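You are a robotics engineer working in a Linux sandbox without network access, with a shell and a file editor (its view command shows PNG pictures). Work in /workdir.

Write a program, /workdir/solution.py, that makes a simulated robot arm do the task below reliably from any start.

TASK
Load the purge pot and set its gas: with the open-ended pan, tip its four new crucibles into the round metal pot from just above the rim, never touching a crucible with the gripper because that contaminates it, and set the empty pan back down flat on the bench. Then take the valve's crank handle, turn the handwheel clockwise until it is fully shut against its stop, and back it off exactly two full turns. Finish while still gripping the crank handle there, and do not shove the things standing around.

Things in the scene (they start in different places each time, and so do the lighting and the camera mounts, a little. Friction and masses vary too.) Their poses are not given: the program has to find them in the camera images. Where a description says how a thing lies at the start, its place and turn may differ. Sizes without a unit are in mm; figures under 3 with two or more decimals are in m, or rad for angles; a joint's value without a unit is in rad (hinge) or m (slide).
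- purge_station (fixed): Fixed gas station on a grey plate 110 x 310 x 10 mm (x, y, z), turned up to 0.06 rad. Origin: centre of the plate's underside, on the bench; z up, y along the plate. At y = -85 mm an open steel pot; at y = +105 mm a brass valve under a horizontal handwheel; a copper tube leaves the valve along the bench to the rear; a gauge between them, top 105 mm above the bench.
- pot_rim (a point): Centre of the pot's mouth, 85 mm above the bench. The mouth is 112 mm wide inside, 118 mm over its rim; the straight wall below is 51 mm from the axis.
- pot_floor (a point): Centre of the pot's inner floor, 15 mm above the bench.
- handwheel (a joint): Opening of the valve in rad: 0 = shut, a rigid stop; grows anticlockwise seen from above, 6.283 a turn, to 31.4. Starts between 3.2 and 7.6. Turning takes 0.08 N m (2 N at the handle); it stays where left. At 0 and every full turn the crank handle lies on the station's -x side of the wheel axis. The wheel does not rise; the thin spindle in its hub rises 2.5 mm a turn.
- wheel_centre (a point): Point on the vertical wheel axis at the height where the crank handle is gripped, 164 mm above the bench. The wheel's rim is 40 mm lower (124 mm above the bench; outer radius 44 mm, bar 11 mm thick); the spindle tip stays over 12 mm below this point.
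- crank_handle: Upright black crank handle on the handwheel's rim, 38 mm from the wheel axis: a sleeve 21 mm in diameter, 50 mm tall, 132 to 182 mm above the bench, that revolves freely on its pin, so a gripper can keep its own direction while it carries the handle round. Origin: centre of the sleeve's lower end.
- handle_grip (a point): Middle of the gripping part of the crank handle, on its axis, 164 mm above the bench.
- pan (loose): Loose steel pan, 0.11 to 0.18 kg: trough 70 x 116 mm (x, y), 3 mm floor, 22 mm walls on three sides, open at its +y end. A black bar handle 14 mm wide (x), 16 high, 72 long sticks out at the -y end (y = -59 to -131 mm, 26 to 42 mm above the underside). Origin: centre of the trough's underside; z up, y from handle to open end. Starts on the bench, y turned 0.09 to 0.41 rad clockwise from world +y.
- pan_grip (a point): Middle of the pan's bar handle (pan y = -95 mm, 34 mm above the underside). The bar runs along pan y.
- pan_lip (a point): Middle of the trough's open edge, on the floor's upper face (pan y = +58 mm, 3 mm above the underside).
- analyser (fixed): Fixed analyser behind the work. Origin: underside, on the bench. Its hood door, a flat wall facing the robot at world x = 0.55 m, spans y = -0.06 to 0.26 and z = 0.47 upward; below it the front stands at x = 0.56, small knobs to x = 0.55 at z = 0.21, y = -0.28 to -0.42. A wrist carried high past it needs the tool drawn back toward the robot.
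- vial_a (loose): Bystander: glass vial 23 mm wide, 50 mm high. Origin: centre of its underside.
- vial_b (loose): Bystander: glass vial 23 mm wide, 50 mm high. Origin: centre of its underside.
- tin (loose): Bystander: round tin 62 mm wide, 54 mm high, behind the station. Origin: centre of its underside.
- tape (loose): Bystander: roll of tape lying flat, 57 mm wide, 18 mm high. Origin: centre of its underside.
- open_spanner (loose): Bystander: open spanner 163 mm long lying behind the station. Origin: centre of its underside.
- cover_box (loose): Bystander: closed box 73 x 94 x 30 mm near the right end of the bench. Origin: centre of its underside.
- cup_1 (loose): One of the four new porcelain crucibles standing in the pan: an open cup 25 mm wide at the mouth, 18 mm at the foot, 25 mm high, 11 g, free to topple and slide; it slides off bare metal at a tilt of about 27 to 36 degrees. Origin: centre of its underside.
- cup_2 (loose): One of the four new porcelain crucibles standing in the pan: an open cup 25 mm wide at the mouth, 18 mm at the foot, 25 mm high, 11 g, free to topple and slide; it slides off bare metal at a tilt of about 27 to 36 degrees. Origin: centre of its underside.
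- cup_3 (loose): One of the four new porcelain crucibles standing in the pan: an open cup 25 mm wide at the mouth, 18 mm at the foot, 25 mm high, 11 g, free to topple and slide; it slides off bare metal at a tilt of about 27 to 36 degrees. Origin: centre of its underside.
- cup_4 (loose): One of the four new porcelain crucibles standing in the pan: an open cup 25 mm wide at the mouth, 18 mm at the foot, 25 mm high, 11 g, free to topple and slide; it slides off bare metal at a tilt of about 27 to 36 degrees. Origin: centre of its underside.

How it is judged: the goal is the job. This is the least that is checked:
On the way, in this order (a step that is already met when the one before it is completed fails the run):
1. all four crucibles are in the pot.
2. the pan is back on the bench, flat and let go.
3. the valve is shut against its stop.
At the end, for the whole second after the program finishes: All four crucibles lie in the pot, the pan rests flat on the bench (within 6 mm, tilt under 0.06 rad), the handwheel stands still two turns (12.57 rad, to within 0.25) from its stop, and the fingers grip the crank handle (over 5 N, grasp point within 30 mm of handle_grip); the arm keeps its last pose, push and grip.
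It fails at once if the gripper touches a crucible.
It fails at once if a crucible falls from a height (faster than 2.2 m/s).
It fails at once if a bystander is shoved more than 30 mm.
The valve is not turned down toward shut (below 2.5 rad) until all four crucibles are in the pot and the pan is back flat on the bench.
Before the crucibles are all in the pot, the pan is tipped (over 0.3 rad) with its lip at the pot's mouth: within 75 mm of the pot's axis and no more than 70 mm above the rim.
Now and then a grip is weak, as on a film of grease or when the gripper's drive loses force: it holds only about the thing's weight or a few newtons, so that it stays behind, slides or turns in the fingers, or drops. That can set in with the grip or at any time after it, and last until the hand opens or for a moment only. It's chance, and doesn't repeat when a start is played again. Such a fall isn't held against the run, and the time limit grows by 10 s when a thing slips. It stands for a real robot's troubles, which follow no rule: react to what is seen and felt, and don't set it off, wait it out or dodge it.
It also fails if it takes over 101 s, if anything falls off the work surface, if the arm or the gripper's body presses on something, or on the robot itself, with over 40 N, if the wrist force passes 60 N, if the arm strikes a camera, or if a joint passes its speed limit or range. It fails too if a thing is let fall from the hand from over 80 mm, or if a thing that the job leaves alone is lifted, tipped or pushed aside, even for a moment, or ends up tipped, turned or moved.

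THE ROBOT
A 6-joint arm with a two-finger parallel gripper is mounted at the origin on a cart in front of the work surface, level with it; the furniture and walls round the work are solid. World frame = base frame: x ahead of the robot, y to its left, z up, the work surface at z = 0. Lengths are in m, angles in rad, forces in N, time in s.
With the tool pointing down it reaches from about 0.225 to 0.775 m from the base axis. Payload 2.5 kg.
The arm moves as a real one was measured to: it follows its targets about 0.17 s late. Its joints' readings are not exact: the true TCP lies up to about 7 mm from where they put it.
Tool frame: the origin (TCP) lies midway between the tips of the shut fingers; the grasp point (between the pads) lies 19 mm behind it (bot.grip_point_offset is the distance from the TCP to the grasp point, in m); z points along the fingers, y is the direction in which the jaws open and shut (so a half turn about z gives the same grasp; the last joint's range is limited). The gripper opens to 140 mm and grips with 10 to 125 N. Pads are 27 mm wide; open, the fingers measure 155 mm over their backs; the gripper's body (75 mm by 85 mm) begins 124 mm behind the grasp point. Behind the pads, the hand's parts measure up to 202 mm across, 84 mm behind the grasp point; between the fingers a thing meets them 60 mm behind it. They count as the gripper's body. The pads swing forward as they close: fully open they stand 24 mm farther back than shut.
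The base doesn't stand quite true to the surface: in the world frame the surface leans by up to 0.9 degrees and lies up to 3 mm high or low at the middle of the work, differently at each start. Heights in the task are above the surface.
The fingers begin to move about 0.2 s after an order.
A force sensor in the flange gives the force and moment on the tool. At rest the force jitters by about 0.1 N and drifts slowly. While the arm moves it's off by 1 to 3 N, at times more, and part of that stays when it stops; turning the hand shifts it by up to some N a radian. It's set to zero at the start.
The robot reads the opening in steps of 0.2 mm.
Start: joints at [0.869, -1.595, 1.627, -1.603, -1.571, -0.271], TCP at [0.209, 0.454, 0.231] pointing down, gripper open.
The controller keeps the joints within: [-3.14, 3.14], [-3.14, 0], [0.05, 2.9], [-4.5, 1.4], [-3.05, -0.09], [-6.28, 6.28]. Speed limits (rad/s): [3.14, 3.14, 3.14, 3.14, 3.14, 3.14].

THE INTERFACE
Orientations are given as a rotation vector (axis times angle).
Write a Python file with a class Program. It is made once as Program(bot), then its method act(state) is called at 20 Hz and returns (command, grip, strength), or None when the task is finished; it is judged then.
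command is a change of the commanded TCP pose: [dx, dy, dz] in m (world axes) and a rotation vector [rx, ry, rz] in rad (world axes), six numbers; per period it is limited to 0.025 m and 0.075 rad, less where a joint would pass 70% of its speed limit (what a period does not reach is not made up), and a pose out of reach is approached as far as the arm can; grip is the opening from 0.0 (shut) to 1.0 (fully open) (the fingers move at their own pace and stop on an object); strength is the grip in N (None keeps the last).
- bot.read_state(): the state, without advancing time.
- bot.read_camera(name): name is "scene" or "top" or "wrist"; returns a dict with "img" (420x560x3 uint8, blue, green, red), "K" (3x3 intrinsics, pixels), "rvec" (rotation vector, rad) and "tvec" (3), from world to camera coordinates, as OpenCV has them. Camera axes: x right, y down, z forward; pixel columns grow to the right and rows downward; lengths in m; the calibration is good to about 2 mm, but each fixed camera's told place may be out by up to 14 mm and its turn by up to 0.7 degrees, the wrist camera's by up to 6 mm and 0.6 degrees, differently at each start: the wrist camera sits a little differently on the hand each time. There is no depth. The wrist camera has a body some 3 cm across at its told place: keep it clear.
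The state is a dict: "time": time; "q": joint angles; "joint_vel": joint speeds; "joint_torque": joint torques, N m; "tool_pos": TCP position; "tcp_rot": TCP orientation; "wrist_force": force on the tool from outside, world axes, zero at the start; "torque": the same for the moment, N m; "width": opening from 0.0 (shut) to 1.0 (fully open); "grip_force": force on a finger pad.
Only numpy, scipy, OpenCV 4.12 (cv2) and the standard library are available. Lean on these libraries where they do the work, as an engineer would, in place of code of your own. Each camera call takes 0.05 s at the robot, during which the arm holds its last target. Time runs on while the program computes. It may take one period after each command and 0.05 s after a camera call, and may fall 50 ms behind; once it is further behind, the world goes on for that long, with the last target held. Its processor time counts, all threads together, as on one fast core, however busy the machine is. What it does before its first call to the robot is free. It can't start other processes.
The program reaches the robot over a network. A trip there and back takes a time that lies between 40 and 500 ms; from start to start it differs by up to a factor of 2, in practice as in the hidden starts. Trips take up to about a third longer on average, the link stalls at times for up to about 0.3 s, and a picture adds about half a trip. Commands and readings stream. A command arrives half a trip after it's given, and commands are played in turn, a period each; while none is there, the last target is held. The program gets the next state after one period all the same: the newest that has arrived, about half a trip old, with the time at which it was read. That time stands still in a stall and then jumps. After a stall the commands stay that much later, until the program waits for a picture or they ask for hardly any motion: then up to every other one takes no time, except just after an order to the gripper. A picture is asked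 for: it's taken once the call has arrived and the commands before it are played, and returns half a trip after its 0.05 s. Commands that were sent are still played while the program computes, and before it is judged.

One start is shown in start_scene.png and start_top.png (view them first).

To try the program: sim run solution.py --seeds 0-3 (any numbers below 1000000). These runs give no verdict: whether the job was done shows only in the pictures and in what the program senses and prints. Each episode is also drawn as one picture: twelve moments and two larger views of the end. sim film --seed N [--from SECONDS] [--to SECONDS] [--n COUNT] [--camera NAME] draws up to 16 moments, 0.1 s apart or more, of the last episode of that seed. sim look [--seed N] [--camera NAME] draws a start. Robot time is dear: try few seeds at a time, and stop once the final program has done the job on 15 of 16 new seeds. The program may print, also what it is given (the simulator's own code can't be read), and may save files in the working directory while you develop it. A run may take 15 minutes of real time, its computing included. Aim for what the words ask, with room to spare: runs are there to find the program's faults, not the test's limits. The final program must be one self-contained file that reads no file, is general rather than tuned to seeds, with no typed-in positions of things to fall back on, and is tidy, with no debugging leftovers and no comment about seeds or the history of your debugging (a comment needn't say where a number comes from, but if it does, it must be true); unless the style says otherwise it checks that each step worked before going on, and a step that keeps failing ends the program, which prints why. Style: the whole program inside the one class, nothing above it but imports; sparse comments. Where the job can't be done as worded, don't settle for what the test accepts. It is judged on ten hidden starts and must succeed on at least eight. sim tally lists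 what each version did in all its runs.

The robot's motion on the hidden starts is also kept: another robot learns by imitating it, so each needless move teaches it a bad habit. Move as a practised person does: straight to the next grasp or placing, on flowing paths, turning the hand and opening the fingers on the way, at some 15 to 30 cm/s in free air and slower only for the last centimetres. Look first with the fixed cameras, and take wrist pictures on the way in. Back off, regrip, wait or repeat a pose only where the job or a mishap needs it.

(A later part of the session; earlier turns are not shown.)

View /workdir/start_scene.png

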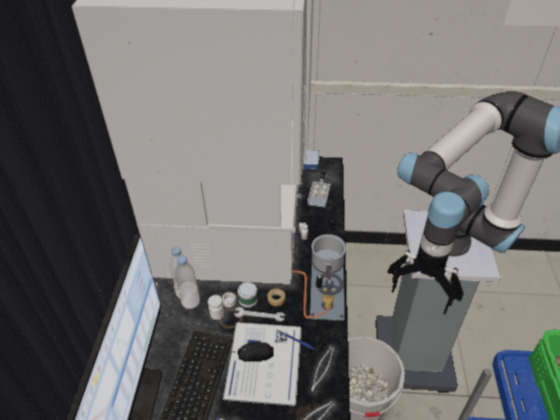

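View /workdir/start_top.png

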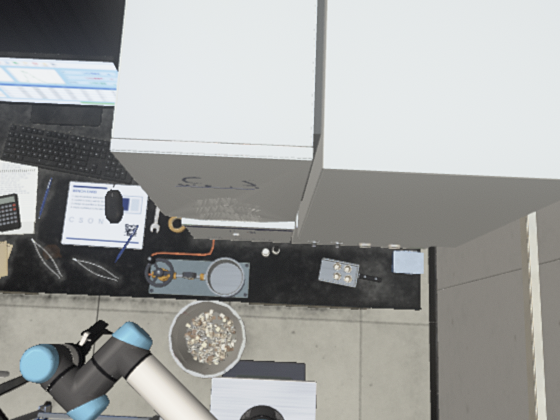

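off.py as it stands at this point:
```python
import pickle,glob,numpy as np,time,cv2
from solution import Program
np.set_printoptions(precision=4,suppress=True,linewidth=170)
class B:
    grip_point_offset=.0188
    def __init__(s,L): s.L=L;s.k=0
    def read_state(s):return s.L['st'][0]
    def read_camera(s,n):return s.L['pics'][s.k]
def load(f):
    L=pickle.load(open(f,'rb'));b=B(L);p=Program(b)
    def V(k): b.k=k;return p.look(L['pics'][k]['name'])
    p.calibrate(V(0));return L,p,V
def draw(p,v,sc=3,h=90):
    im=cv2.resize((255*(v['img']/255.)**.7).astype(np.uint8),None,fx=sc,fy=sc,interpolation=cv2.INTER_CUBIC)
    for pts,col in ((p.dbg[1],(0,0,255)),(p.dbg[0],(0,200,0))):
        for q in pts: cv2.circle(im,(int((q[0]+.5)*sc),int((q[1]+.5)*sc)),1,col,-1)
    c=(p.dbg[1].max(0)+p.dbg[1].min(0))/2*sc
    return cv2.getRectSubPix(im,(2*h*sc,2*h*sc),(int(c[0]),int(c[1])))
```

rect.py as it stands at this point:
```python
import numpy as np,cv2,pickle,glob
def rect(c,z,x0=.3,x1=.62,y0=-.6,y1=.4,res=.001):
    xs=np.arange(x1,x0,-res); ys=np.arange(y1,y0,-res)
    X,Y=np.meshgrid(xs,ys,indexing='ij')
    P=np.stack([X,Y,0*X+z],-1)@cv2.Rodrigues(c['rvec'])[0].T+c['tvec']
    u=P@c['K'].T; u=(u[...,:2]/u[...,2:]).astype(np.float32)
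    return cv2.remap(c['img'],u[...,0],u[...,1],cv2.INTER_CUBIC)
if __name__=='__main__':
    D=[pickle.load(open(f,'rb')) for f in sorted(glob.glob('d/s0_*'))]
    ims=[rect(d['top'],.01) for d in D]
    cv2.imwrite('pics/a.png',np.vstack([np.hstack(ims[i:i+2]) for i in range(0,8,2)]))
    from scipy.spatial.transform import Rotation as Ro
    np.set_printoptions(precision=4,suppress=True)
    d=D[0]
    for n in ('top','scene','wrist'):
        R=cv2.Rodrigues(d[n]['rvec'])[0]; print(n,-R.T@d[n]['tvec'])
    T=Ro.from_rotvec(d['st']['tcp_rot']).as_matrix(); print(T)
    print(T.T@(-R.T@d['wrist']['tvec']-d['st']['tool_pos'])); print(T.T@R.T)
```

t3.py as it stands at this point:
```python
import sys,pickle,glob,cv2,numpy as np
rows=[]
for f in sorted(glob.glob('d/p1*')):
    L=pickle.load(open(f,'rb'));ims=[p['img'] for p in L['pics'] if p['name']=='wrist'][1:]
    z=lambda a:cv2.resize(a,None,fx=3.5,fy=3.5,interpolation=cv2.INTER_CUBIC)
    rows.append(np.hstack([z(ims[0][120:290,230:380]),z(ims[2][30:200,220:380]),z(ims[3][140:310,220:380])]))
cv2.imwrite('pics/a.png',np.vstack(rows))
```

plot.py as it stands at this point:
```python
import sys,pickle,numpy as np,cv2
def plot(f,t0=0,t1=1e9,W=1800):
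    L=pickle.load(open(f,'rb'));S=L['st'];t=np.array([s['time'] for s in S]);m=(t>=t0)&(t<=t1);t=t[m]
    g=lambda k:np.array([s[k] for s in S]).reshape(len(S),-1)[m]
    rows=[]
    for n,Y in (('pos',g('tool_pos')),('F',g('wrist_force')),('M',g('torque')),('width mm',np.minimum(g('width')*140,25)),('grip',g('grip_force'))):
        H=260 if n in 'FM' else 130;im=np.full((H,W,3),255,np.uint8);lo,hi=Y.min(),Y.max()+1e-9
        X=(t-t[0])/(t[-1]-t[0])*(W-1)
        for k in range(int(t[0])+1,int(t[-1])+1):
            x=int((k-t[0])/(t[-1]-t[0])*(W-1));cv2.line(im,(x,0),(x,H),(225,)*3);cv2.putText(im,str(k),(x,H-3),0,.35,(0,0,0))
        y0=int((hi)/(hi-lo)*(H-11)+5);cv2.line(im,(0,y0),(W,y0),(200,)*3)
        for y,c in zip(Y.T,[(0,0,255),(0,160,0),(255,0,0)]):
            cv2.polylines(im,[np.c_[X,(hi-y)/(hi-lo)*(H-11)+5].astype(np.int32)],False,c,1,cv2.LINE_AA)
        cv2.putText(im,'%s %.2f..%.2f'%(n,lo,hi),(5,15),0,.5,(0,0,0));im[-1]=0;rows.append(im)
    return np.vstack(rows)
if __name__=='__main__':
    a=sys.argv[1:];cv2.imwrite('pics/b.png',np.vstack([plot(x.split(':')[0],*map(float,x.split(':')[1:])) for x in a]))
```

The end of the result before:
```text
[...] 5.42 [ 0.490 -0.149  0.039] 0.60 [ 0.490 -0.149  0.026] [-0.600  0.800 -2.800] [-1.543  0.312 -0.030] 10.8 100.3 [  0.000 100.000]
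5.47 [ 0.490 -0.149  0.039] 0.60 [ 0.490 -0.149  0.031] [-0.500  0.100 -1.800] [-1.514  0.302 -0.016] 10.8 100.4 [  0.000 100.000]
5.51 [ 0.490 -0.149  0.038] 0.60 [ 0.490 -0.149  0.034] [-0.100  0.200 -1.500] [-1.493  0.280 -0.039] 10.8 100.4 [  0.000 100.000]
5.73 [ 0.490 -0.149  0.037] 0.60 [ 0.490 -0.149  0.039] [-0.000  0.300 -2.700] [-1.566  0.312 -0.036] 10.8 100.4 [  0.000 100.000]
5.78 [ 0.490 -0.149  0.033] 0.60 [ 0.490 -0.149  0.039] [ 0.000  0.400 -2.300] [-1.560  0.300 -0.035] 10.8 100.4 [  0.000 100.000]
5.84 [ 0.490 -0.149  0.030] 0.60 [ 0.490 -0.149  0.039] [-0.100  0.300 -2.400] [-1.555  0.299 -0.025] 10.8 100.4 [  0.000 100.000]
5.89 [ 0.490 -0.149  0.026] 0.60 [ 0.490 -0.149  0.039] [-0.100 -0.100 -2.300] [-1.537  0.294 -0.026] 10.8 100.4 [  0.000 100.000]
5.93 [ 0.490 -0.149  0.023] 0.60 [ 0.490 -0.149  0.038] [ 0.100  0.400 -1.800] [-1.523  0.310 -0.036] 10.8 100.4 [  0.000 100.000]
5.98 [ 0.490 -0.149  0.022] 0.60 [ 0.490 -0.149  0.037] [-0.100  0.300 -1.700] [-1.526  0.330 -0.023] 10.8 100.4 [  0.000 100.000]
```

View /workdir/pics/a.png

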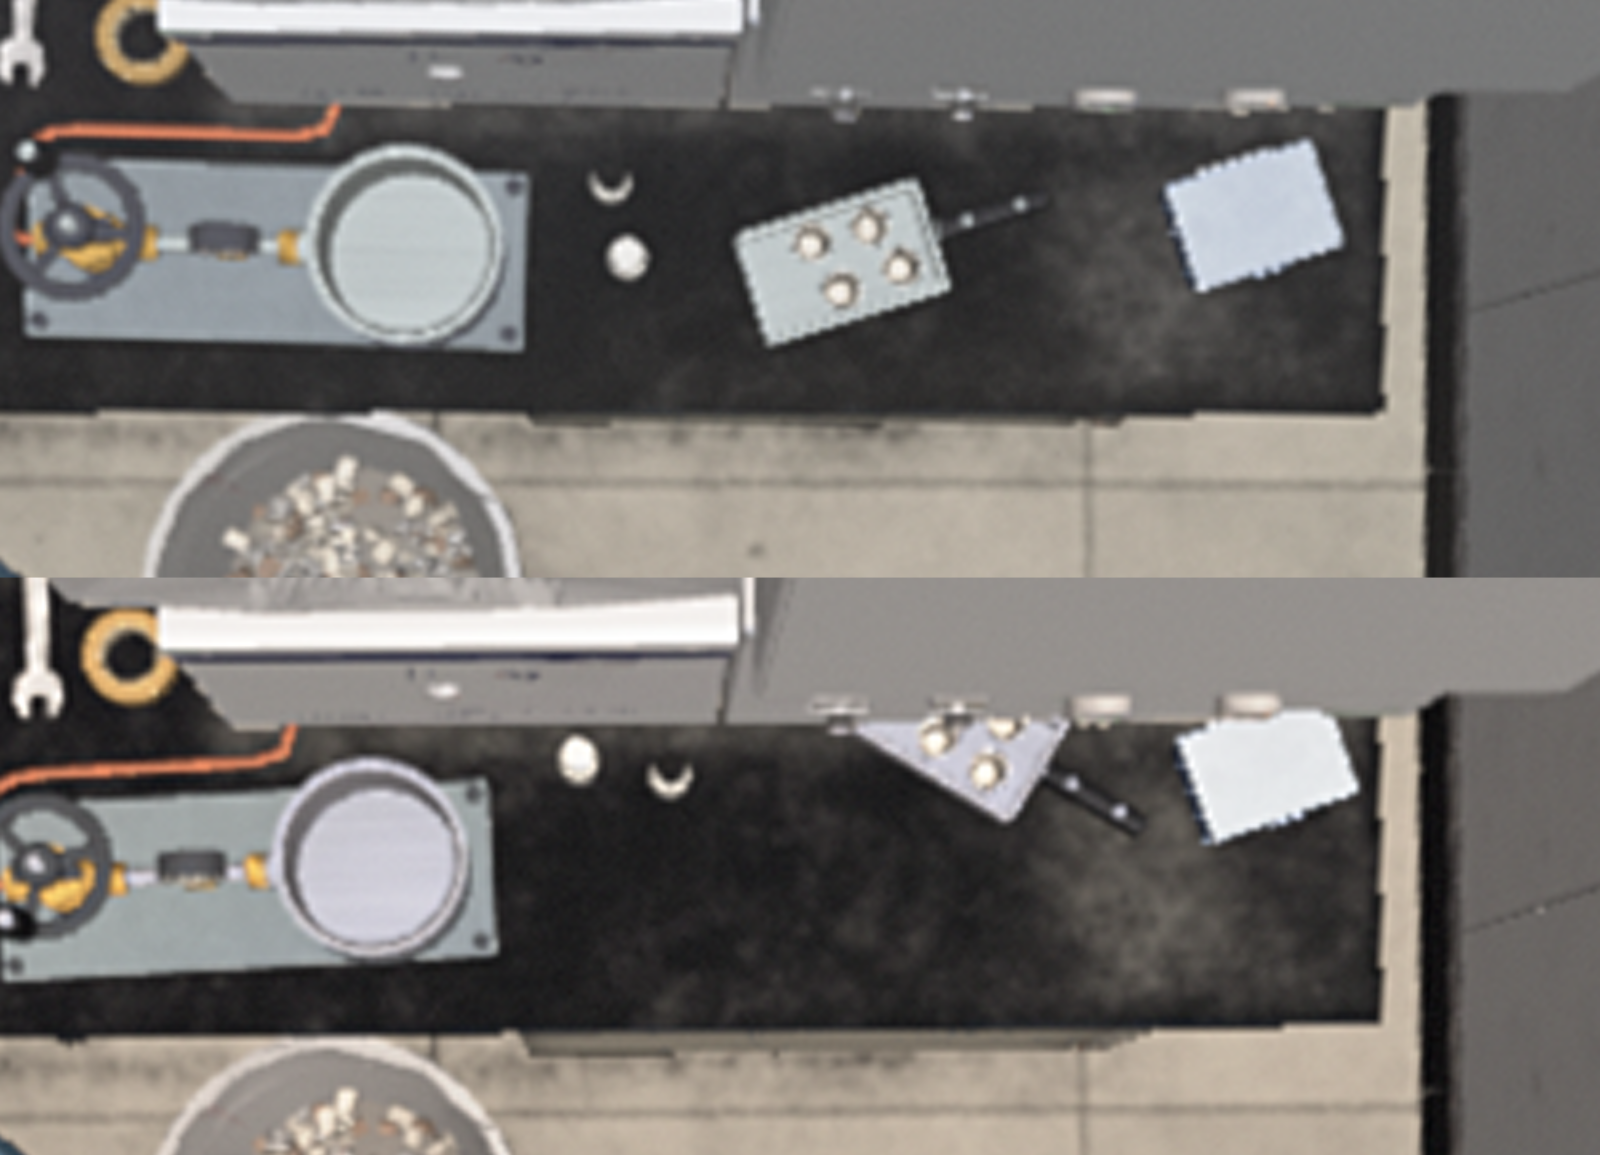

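```bash
cd /workdir; mkdir -p looks; time (for s in $(seq 15 86); do f=$(sim look --seed $s --camera top | awk '{print $2}'); mv $f looks/top_$s.png; done); python3 - <<'E'
import cv2,numpy as np
ims=[]
for s in range(15,87):
    a=cv2.imread('looks/top_%d.png'%s)[225:320,215:440];a=cv2.resize(a,None,fx=1.5,fy=1.5,interpolation=cv2.INTER_CUBIC);cv2.putText(a,str(s),(3,138),0,.5,(0,0,255),2);ims.append(a)
cv2.imwrite('pics/a.png',np.vstack([np.hstack(ims[i:i+6]) for i in range(0,72,6)]))
E
```

View /workdir/pics/a.png

```text

real	3m32.968s
user	0m2.110s
sys	0m0.564s
```

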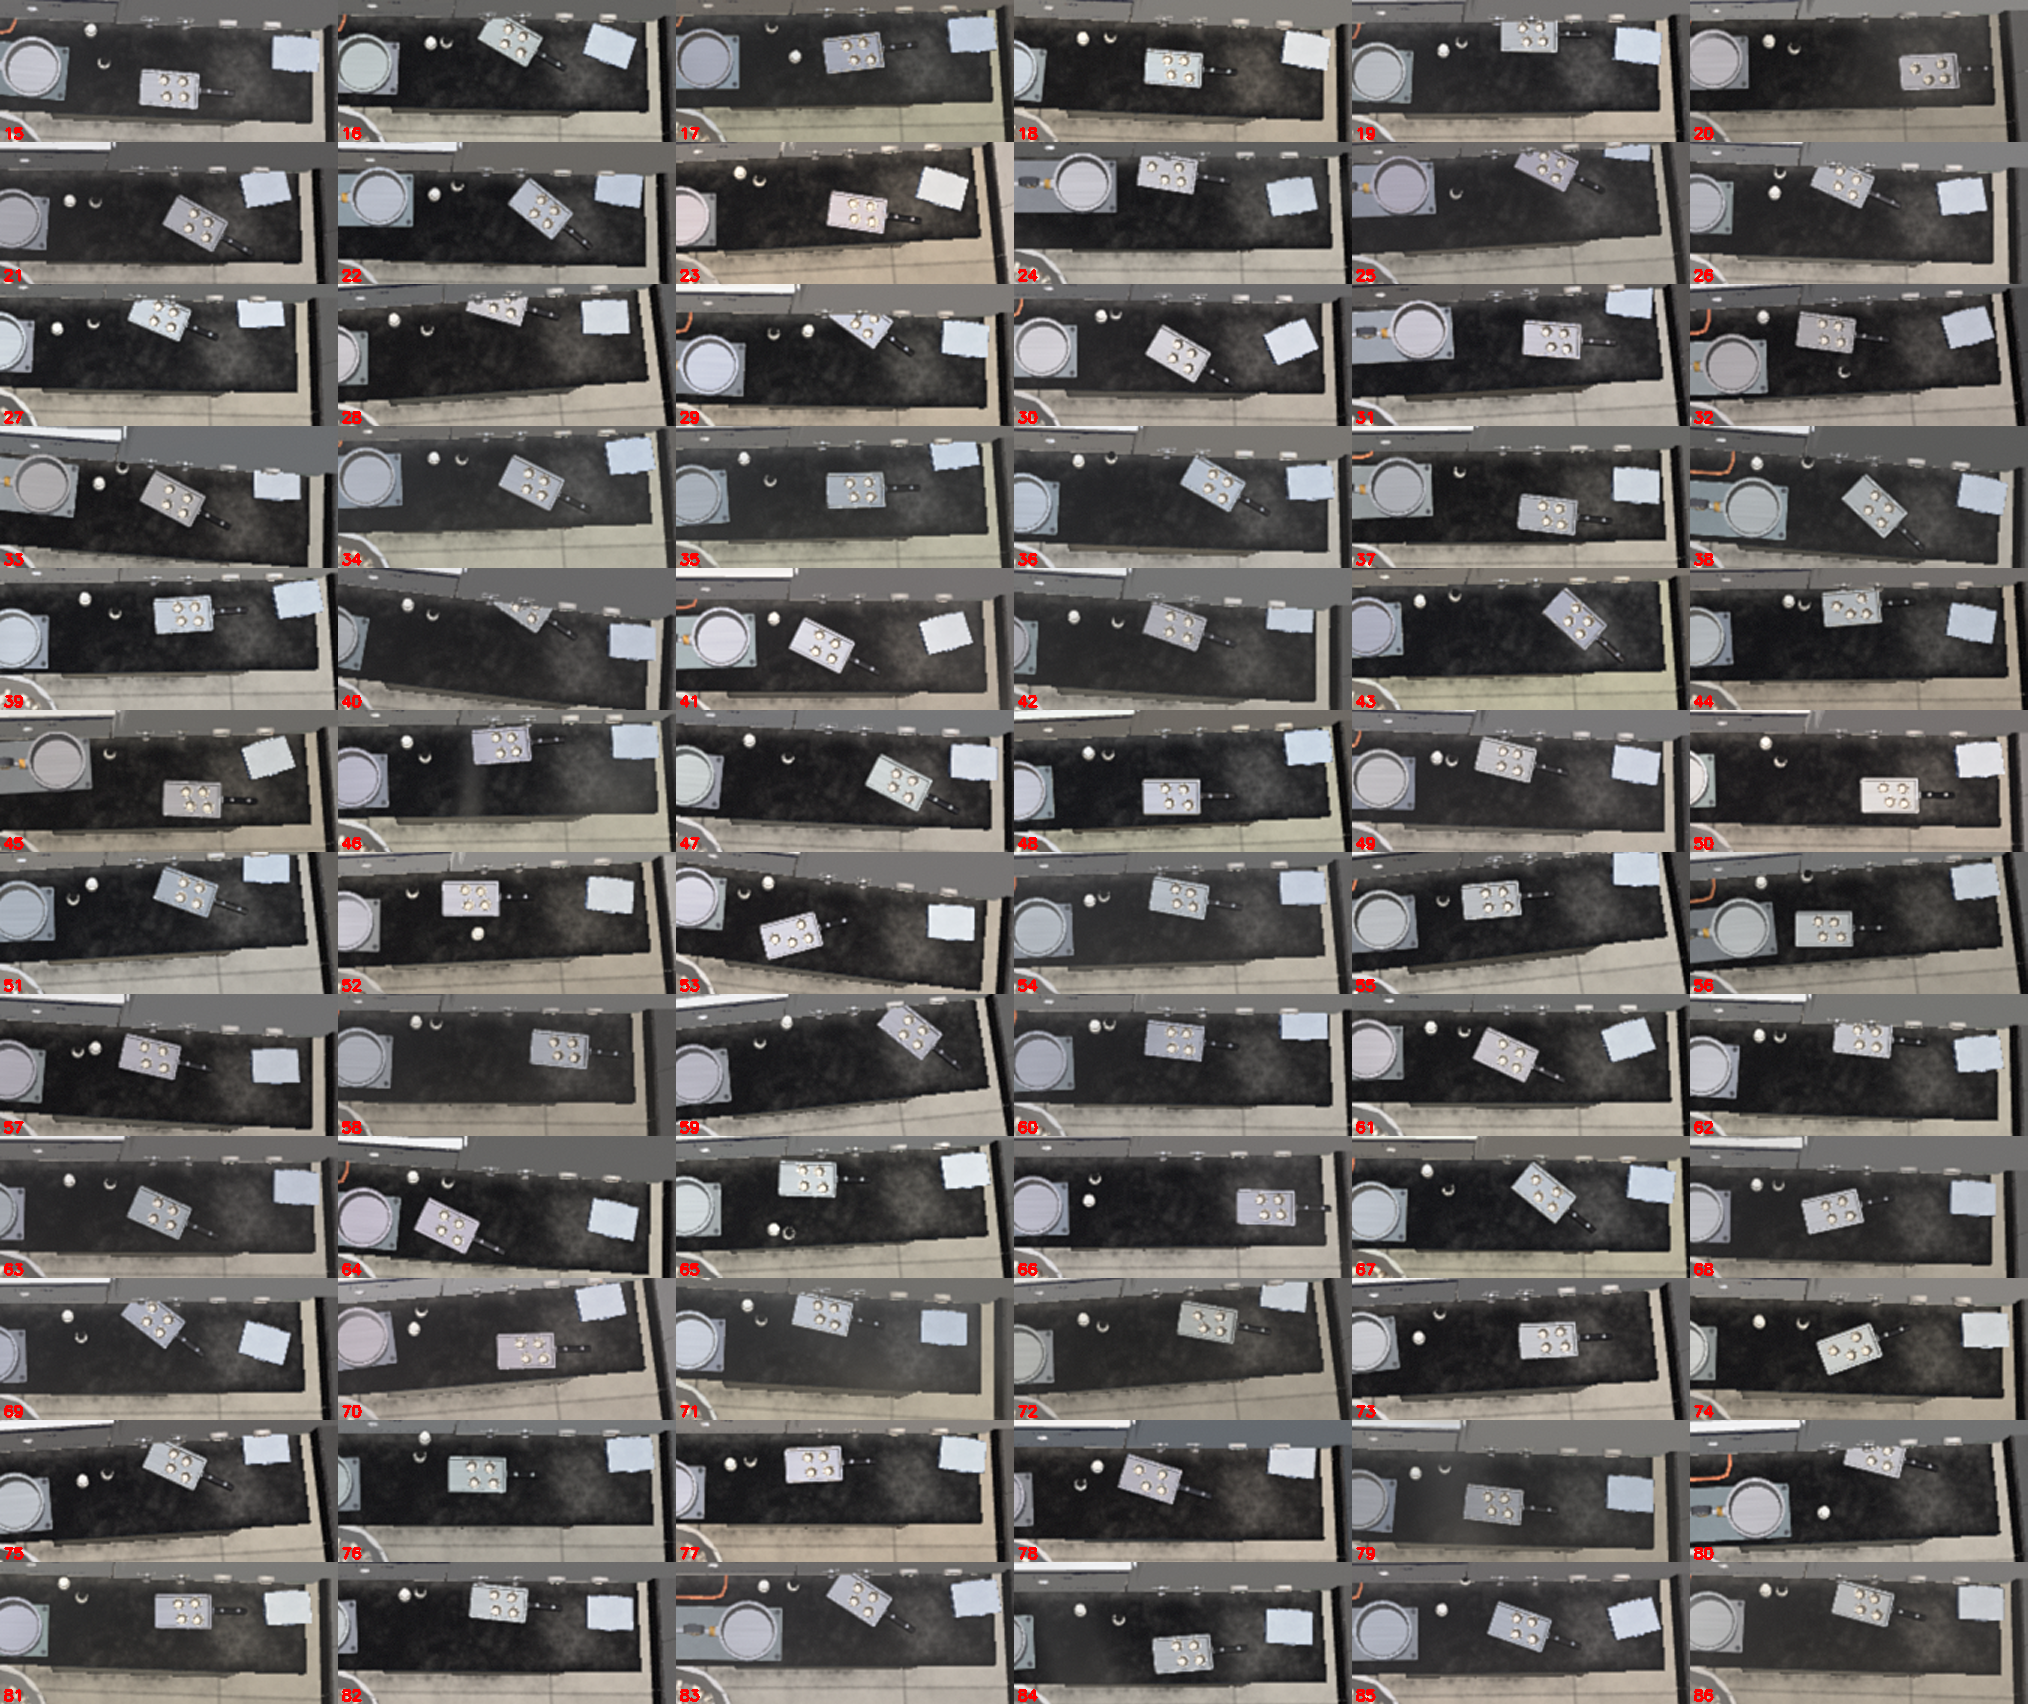

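```bash
cd /workdir; cat > probe1.py <<'E'
import pickle,time
class Program:
    def __init__(s,bot):
        st=bot.read_state()
        L=dict(st=[st],pics=[dict(bot.read_camera(n),name=n) for n in ('wrist','top')])
        f='/workdir/d/s1_%d.pkl'%(int(time.time()*1e4)%10**9);pickle.dump(L,open(f,'wb'));print(f)
    def act(s,st): return None
E
sim run probe1.py --seeds 19,20,24,25,28,29,40,44,46,53,62,65,66,74,80 | grep -E "seed|pkl" | paste - - | awk '{print $2,$NF}' | tee s1.txt
cat > t9.py <<'E'
from off import *
L,p,V=load('d/i1_20394667.pkl')
ims=[]
ys=np.arange(.1,-.5,-.0004);zs=np.arange(.3,-.02,-.0004)
Y,Z=np.meshgrid(ys,zs)
for k in (2,3,5,7):
    v=V(k);print(v['p']);im=p.sample(v['img'],p.project(v,np.stack([0*Y+.57,Y,Z],-1)))
    for z in np.arange(0,.3,.05): r=int((.3-z)/.0004);cv2.line(im,(0,r),(1500,r),(0,0,255))
    for y in np.arange(-.4,.1,.1): c=int((.1-y)/.0004);cv2.line(im,(c,0),(c,800),(0,0,255))
    ims.append(cv2.resize(im,None,fx=.66,fy=.66,interpolation=cv2.INTER_AREA))
cv2.imwrite('pics/a.png',np.vstack([np.hstack(ims[:2]),np.hstack(ims[2:])]))
E
python3 t9.py
```

View /workdir/pics/a.png

```text
19: /workdir/d/s1_207368261.pkl
20: /workdir/d/s1_207368170.pkl
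24: /workdir/d/s1_207372284.pkl
25: /workdir/d/s1_207370734.pkl
28: /workdir/d/s1_207416653.pkl
29: /workdir/d/s1_207415102.pkl
40: /workdir/d/s1_207422709.pkl
44: /workdir/d/s1_207429492.pkl
46: /workdir/d/s1_207465510.pkl
53: /workdir/d/s1_207467795.pkl
62: /workdir/d/s1_207476378.pkl
65: /workdir/d/s1_207481680.pkl
66: /workdir/d/s1_207510886.pkl
74: /workdir/d/s1_207506772.pkl
80: /workdir/d/s1_207511539.pkl
[ 0.3471 -0.3513  0.3115]
[ 0.3824 -0.3318  0.2582]
[0.4273 0.1752 0.4088]
[0.3556 0.3557 0.4465]
```

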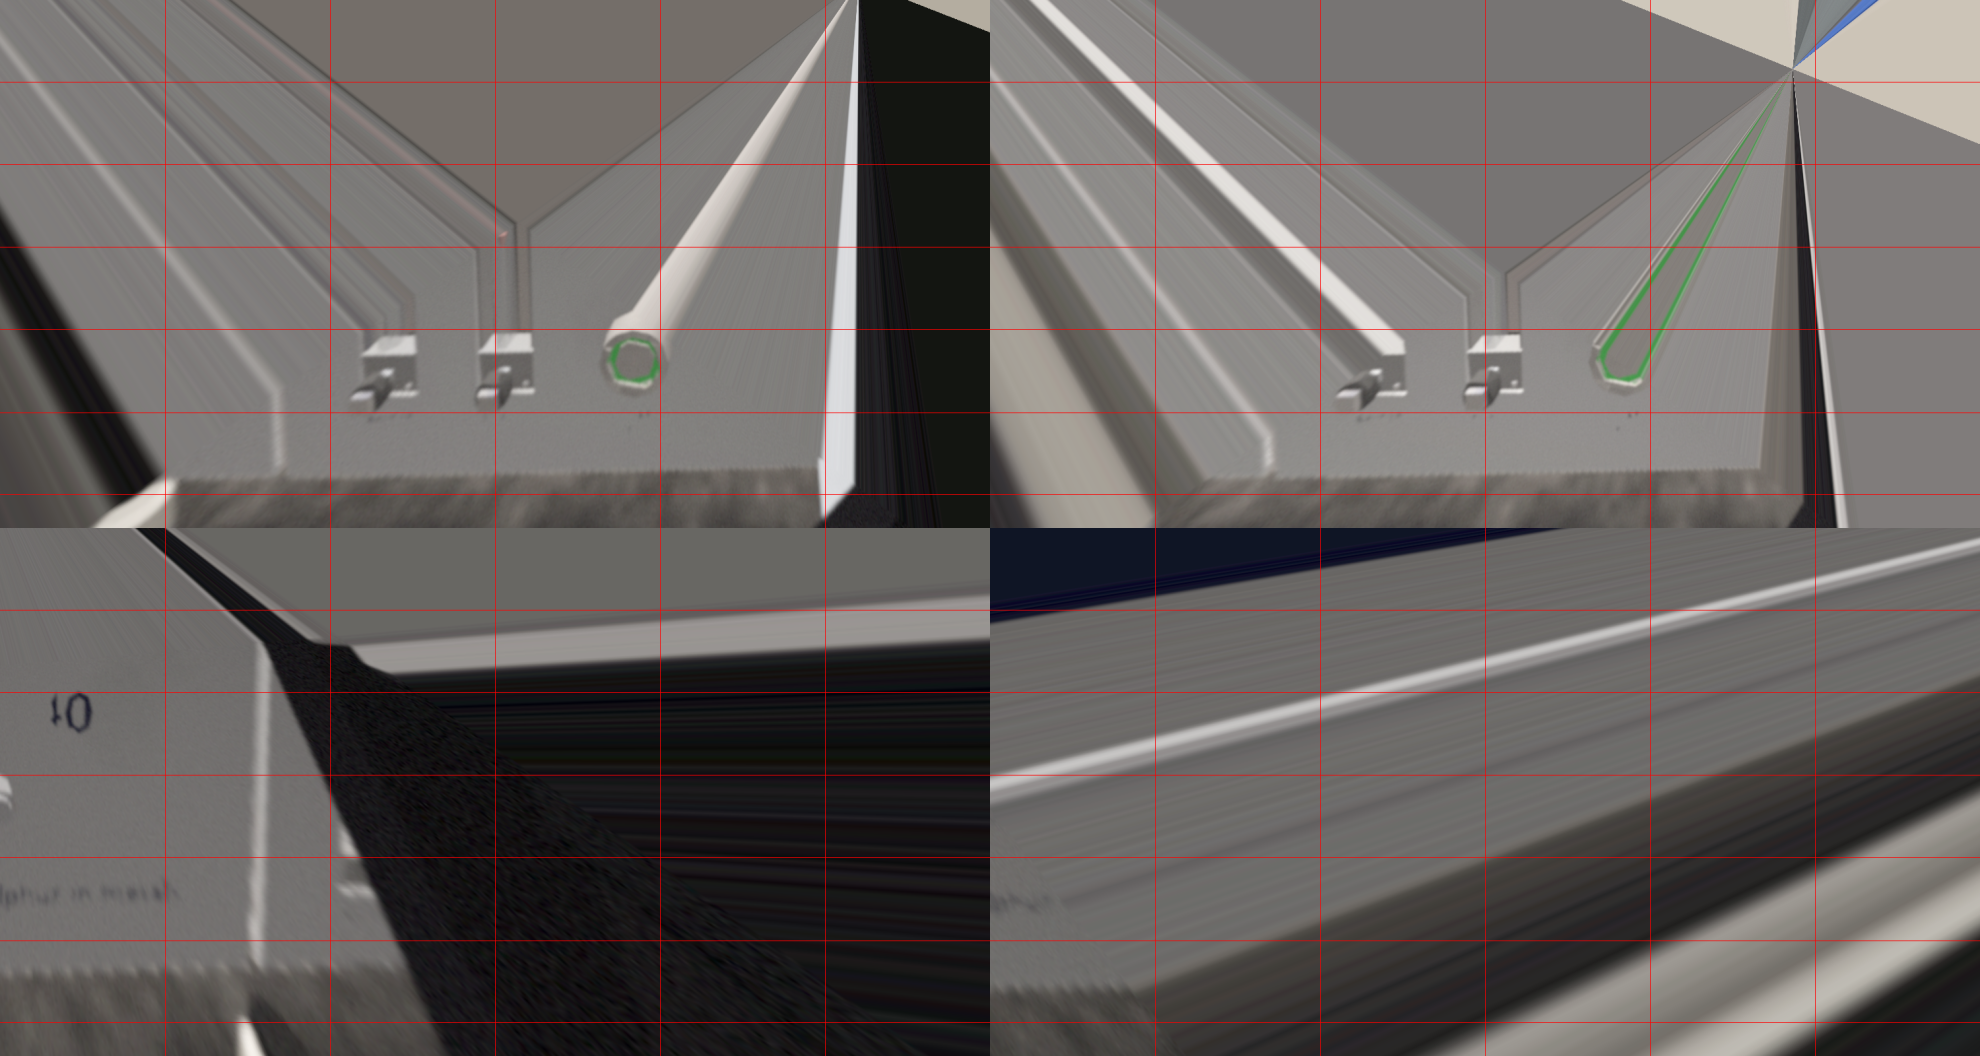

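```bash
cd /workdir; sim film --seed 14 --from 2.9 --to 4.0 --n 6 --camera wrist; sim look --seed 40 --camera scene; cat > t10.py <<'E'
from off import *
from rect import rect
ims=[]
for l in open('s1.txt'):
    s,f=l.split();L=pickle.load(open(f,'rb'));a=rect(L['pics'][1],.02,x0=.35,x1=.62,y0=-.53,y1=.1).copy();cv2.putText(a,s,(3,260),0,.7,(0,0,255),2);ims.append(a)
cv2.imwrite('pics/a.png',np.vstack([np.hstack(ims[i:i+3]) for i in range(0,15,3)]))
E
python3 t10.py; python3 -c "
import cv2
a=cv2.imread('pics/film_27_14.png');cv2.imwrite('pics/b.png',cv2.resize(a[760:980,320:520],None,fx=5,fy=5,interpolation=cv2.INTER_CUBIC))"
```

View /workdir/pics/a.png

View /workdir/pics/b.png

```text
picture: /workdir/pics/part_2_14.png
picture: /workdir/pics/look_75.png
```

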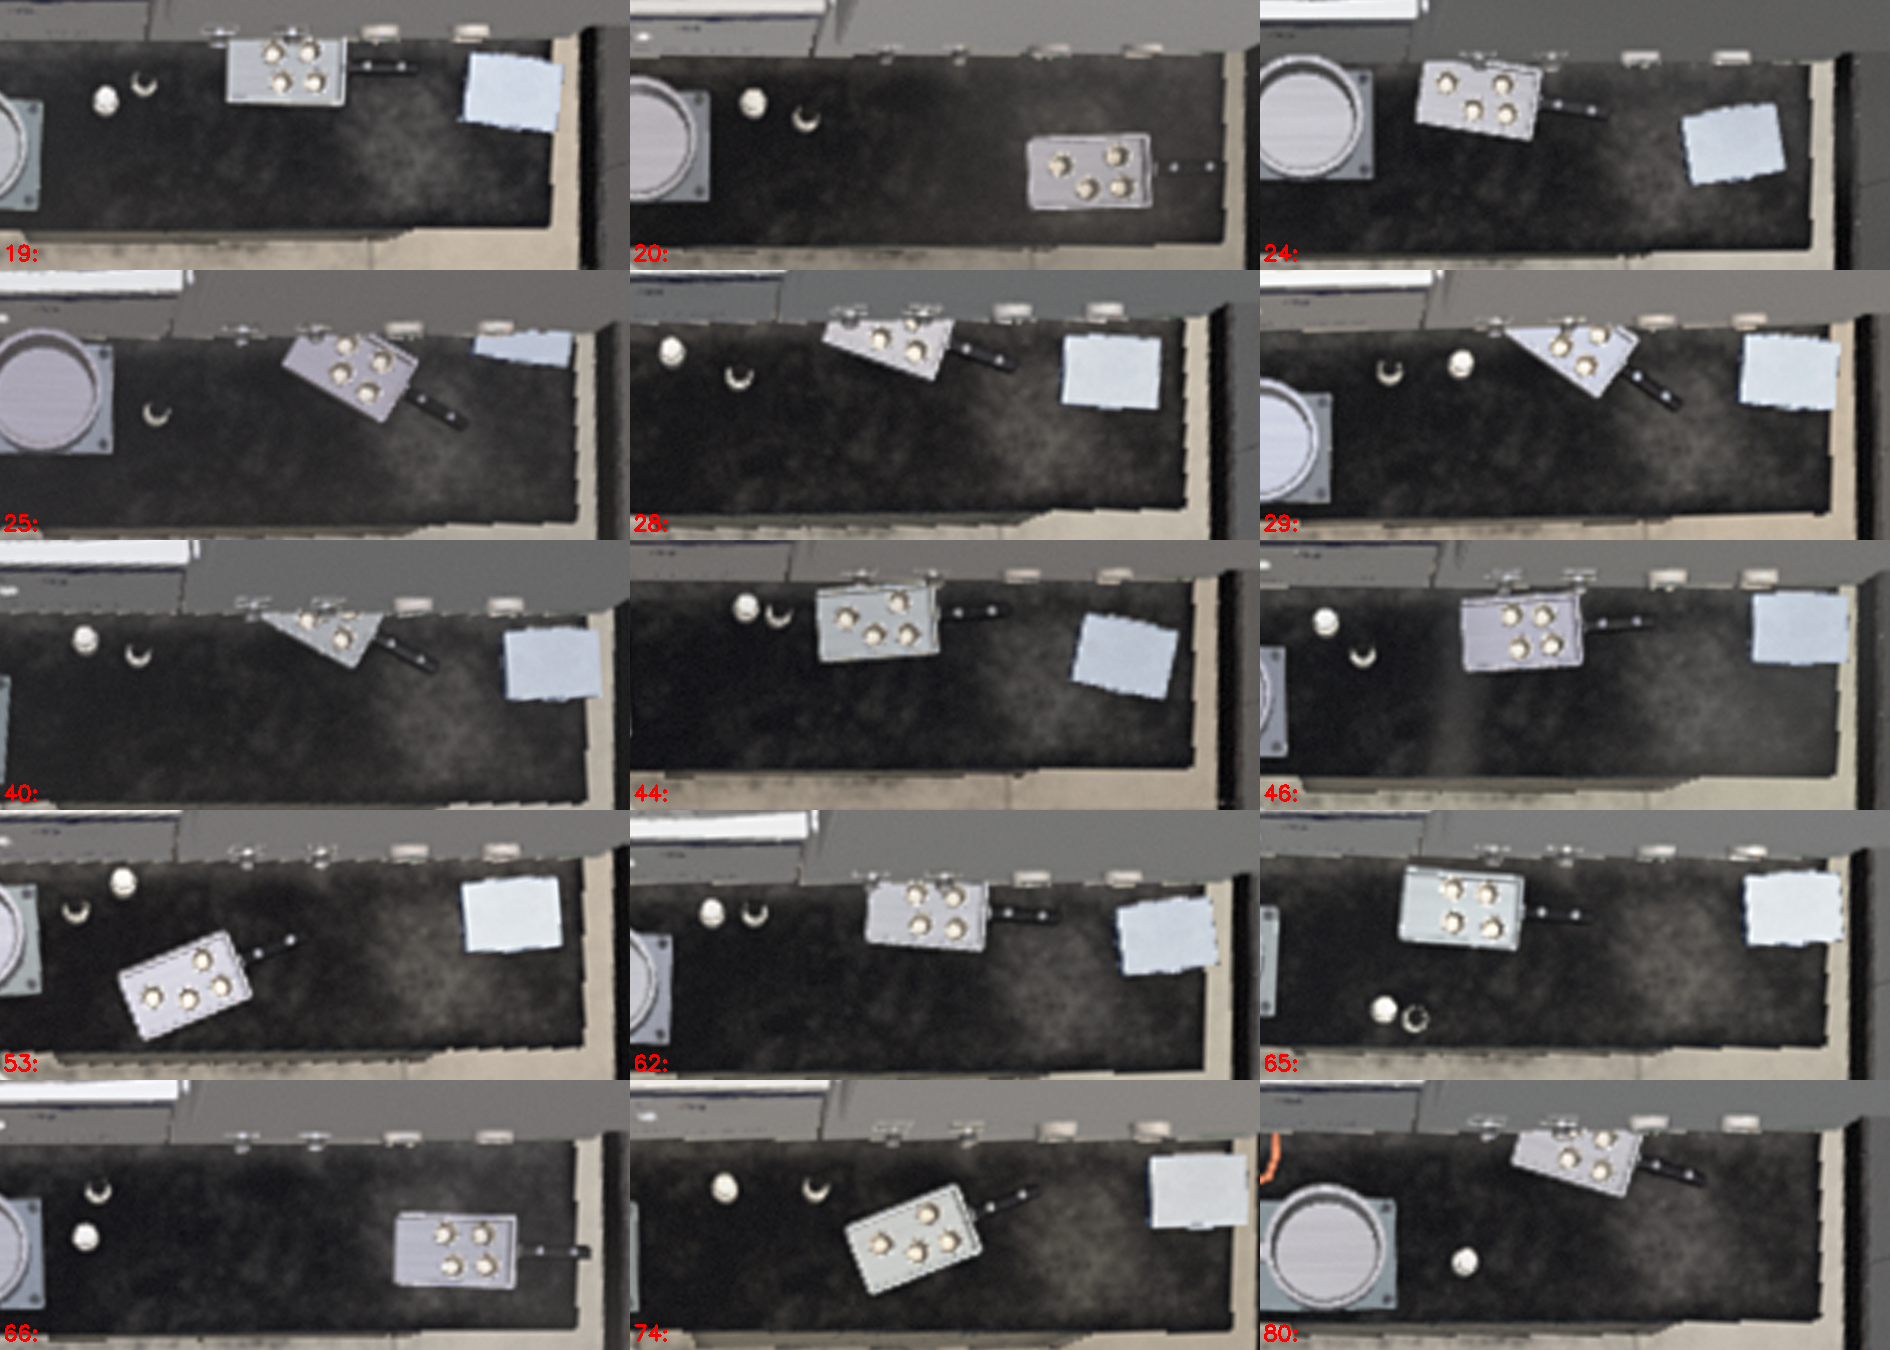

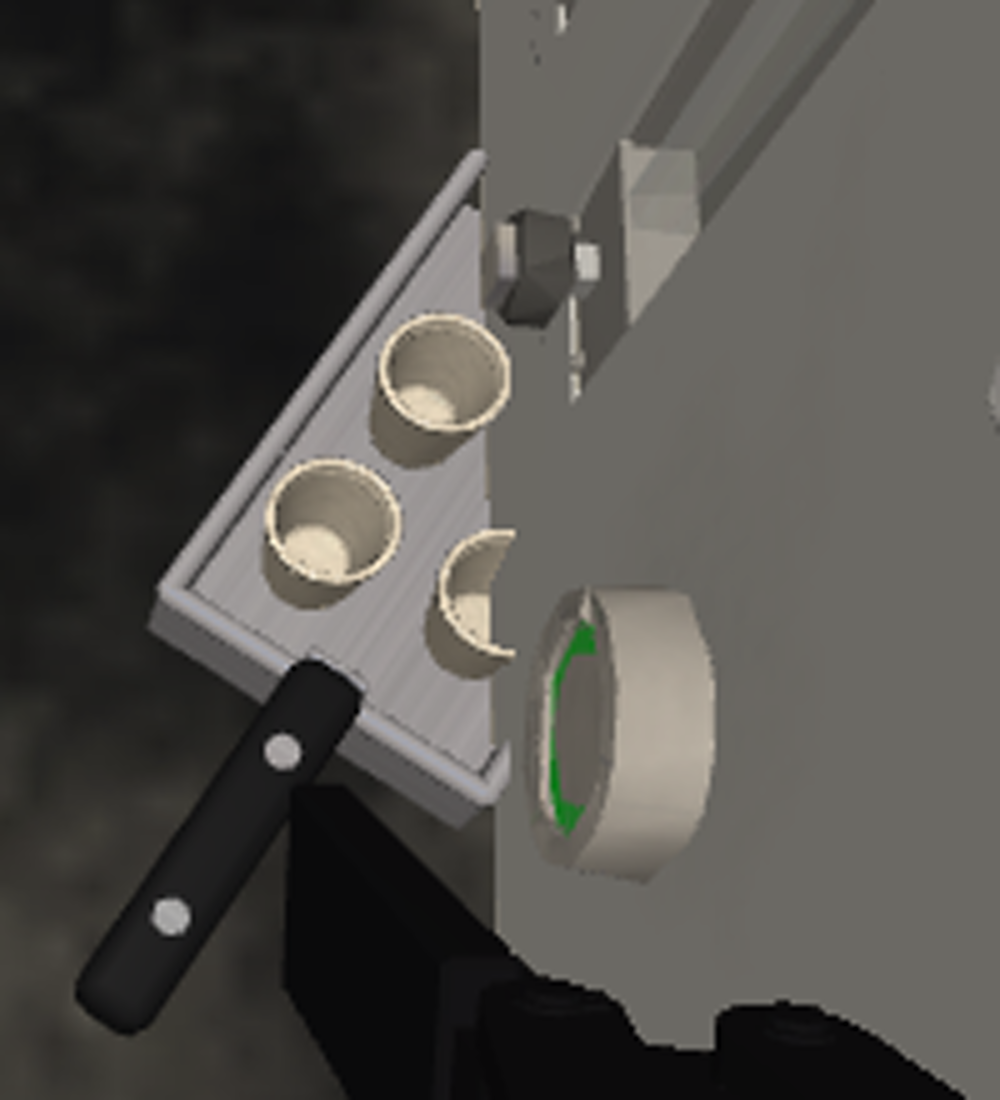

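```bash
cd /workdir; cat > t11.py <<'E'
from off import *
import io,contextlib
for f in sorted(glob.glob('d/p4*'))+sorted(glob.glob('d/p3*')):
    with contextlib.redirect_stdout(io.StringIO()):
        L,p,V=load(f);rough,pot=p.survey(V(1));pan,_=p.find_pan(V(2),rough)
    v=V(2);xs=np.arange(.53,.62,.0005);g=p.grid(xs,pan[1]+np.arange(.06,.2,.002),pan[2]-.035+.005)
    pr=np.median(p.sample(v['grey'],p.project(v,g)),1);print('face',xs[np.argmax(np.gradient(pr))].round(4),end=' ')
    # wall: skirting board foot seen by both fixed cameras
    print()
D=[pickle.load(open(f,'rb')) for f in sorted(glob.glob('d/s0_*'))]
ims=[]
for d in D[:3]:
  r=[]
  for n in ('top','scene'):
    class Bq:
        def read_camera(s,_):return d[n]
    p.bot=Bq();v=p.look(n);ys=np.arange(-.3,-1.1,-.002)
    row=[]
    xs=np.arange(.3,-.3,-.002);zs=np.arange(.9,-1.0,-.002)
    X,Z=np.meshgrid(xs,zs);im=p.sample(v['img'],p.project(v,np.stack([X,0*X-.75,Z],-1)))
    for z in np.arange(-.9,.9,.1): k=int((.9-z)/.002);cv2.line(im,(0,k),(20,k),(0,0,255));cv2.putText(im,'%.1f'%z,(22,k+4),0,.4,(0,0,255))
    ims.append(im)
  print(v['p'])
cv2.imwrite('pics/a.png',np.hstack(ims))
E
python3 t11.py
```

View /workdir/pics/a.png

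```text
face 0.5765 
face 0.5745 
face 0.5755 
face 0.5765 
face 0.579 
face 0.576 
face 0.577 
face 0.5765 
face 0.5785 
face 0.5775 
[0.5369 1.3303 1.4012]
[0.4838 1.322  1.4131]
[0.4889 1.2999 1.4195]
```

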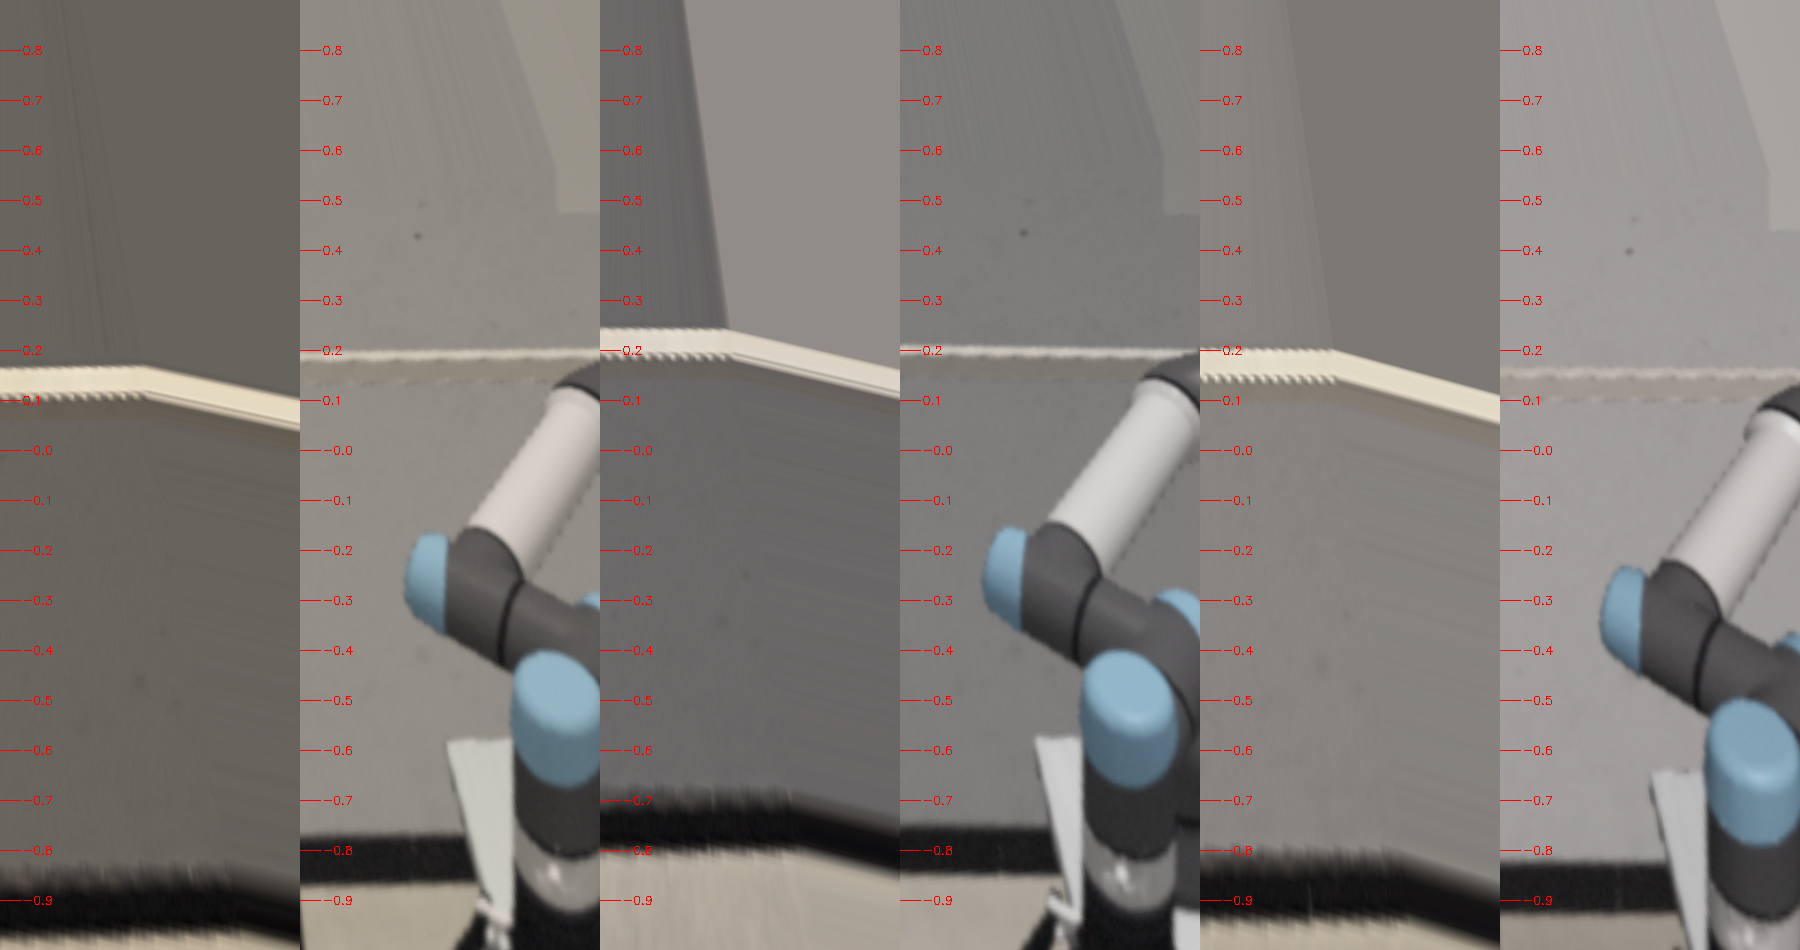

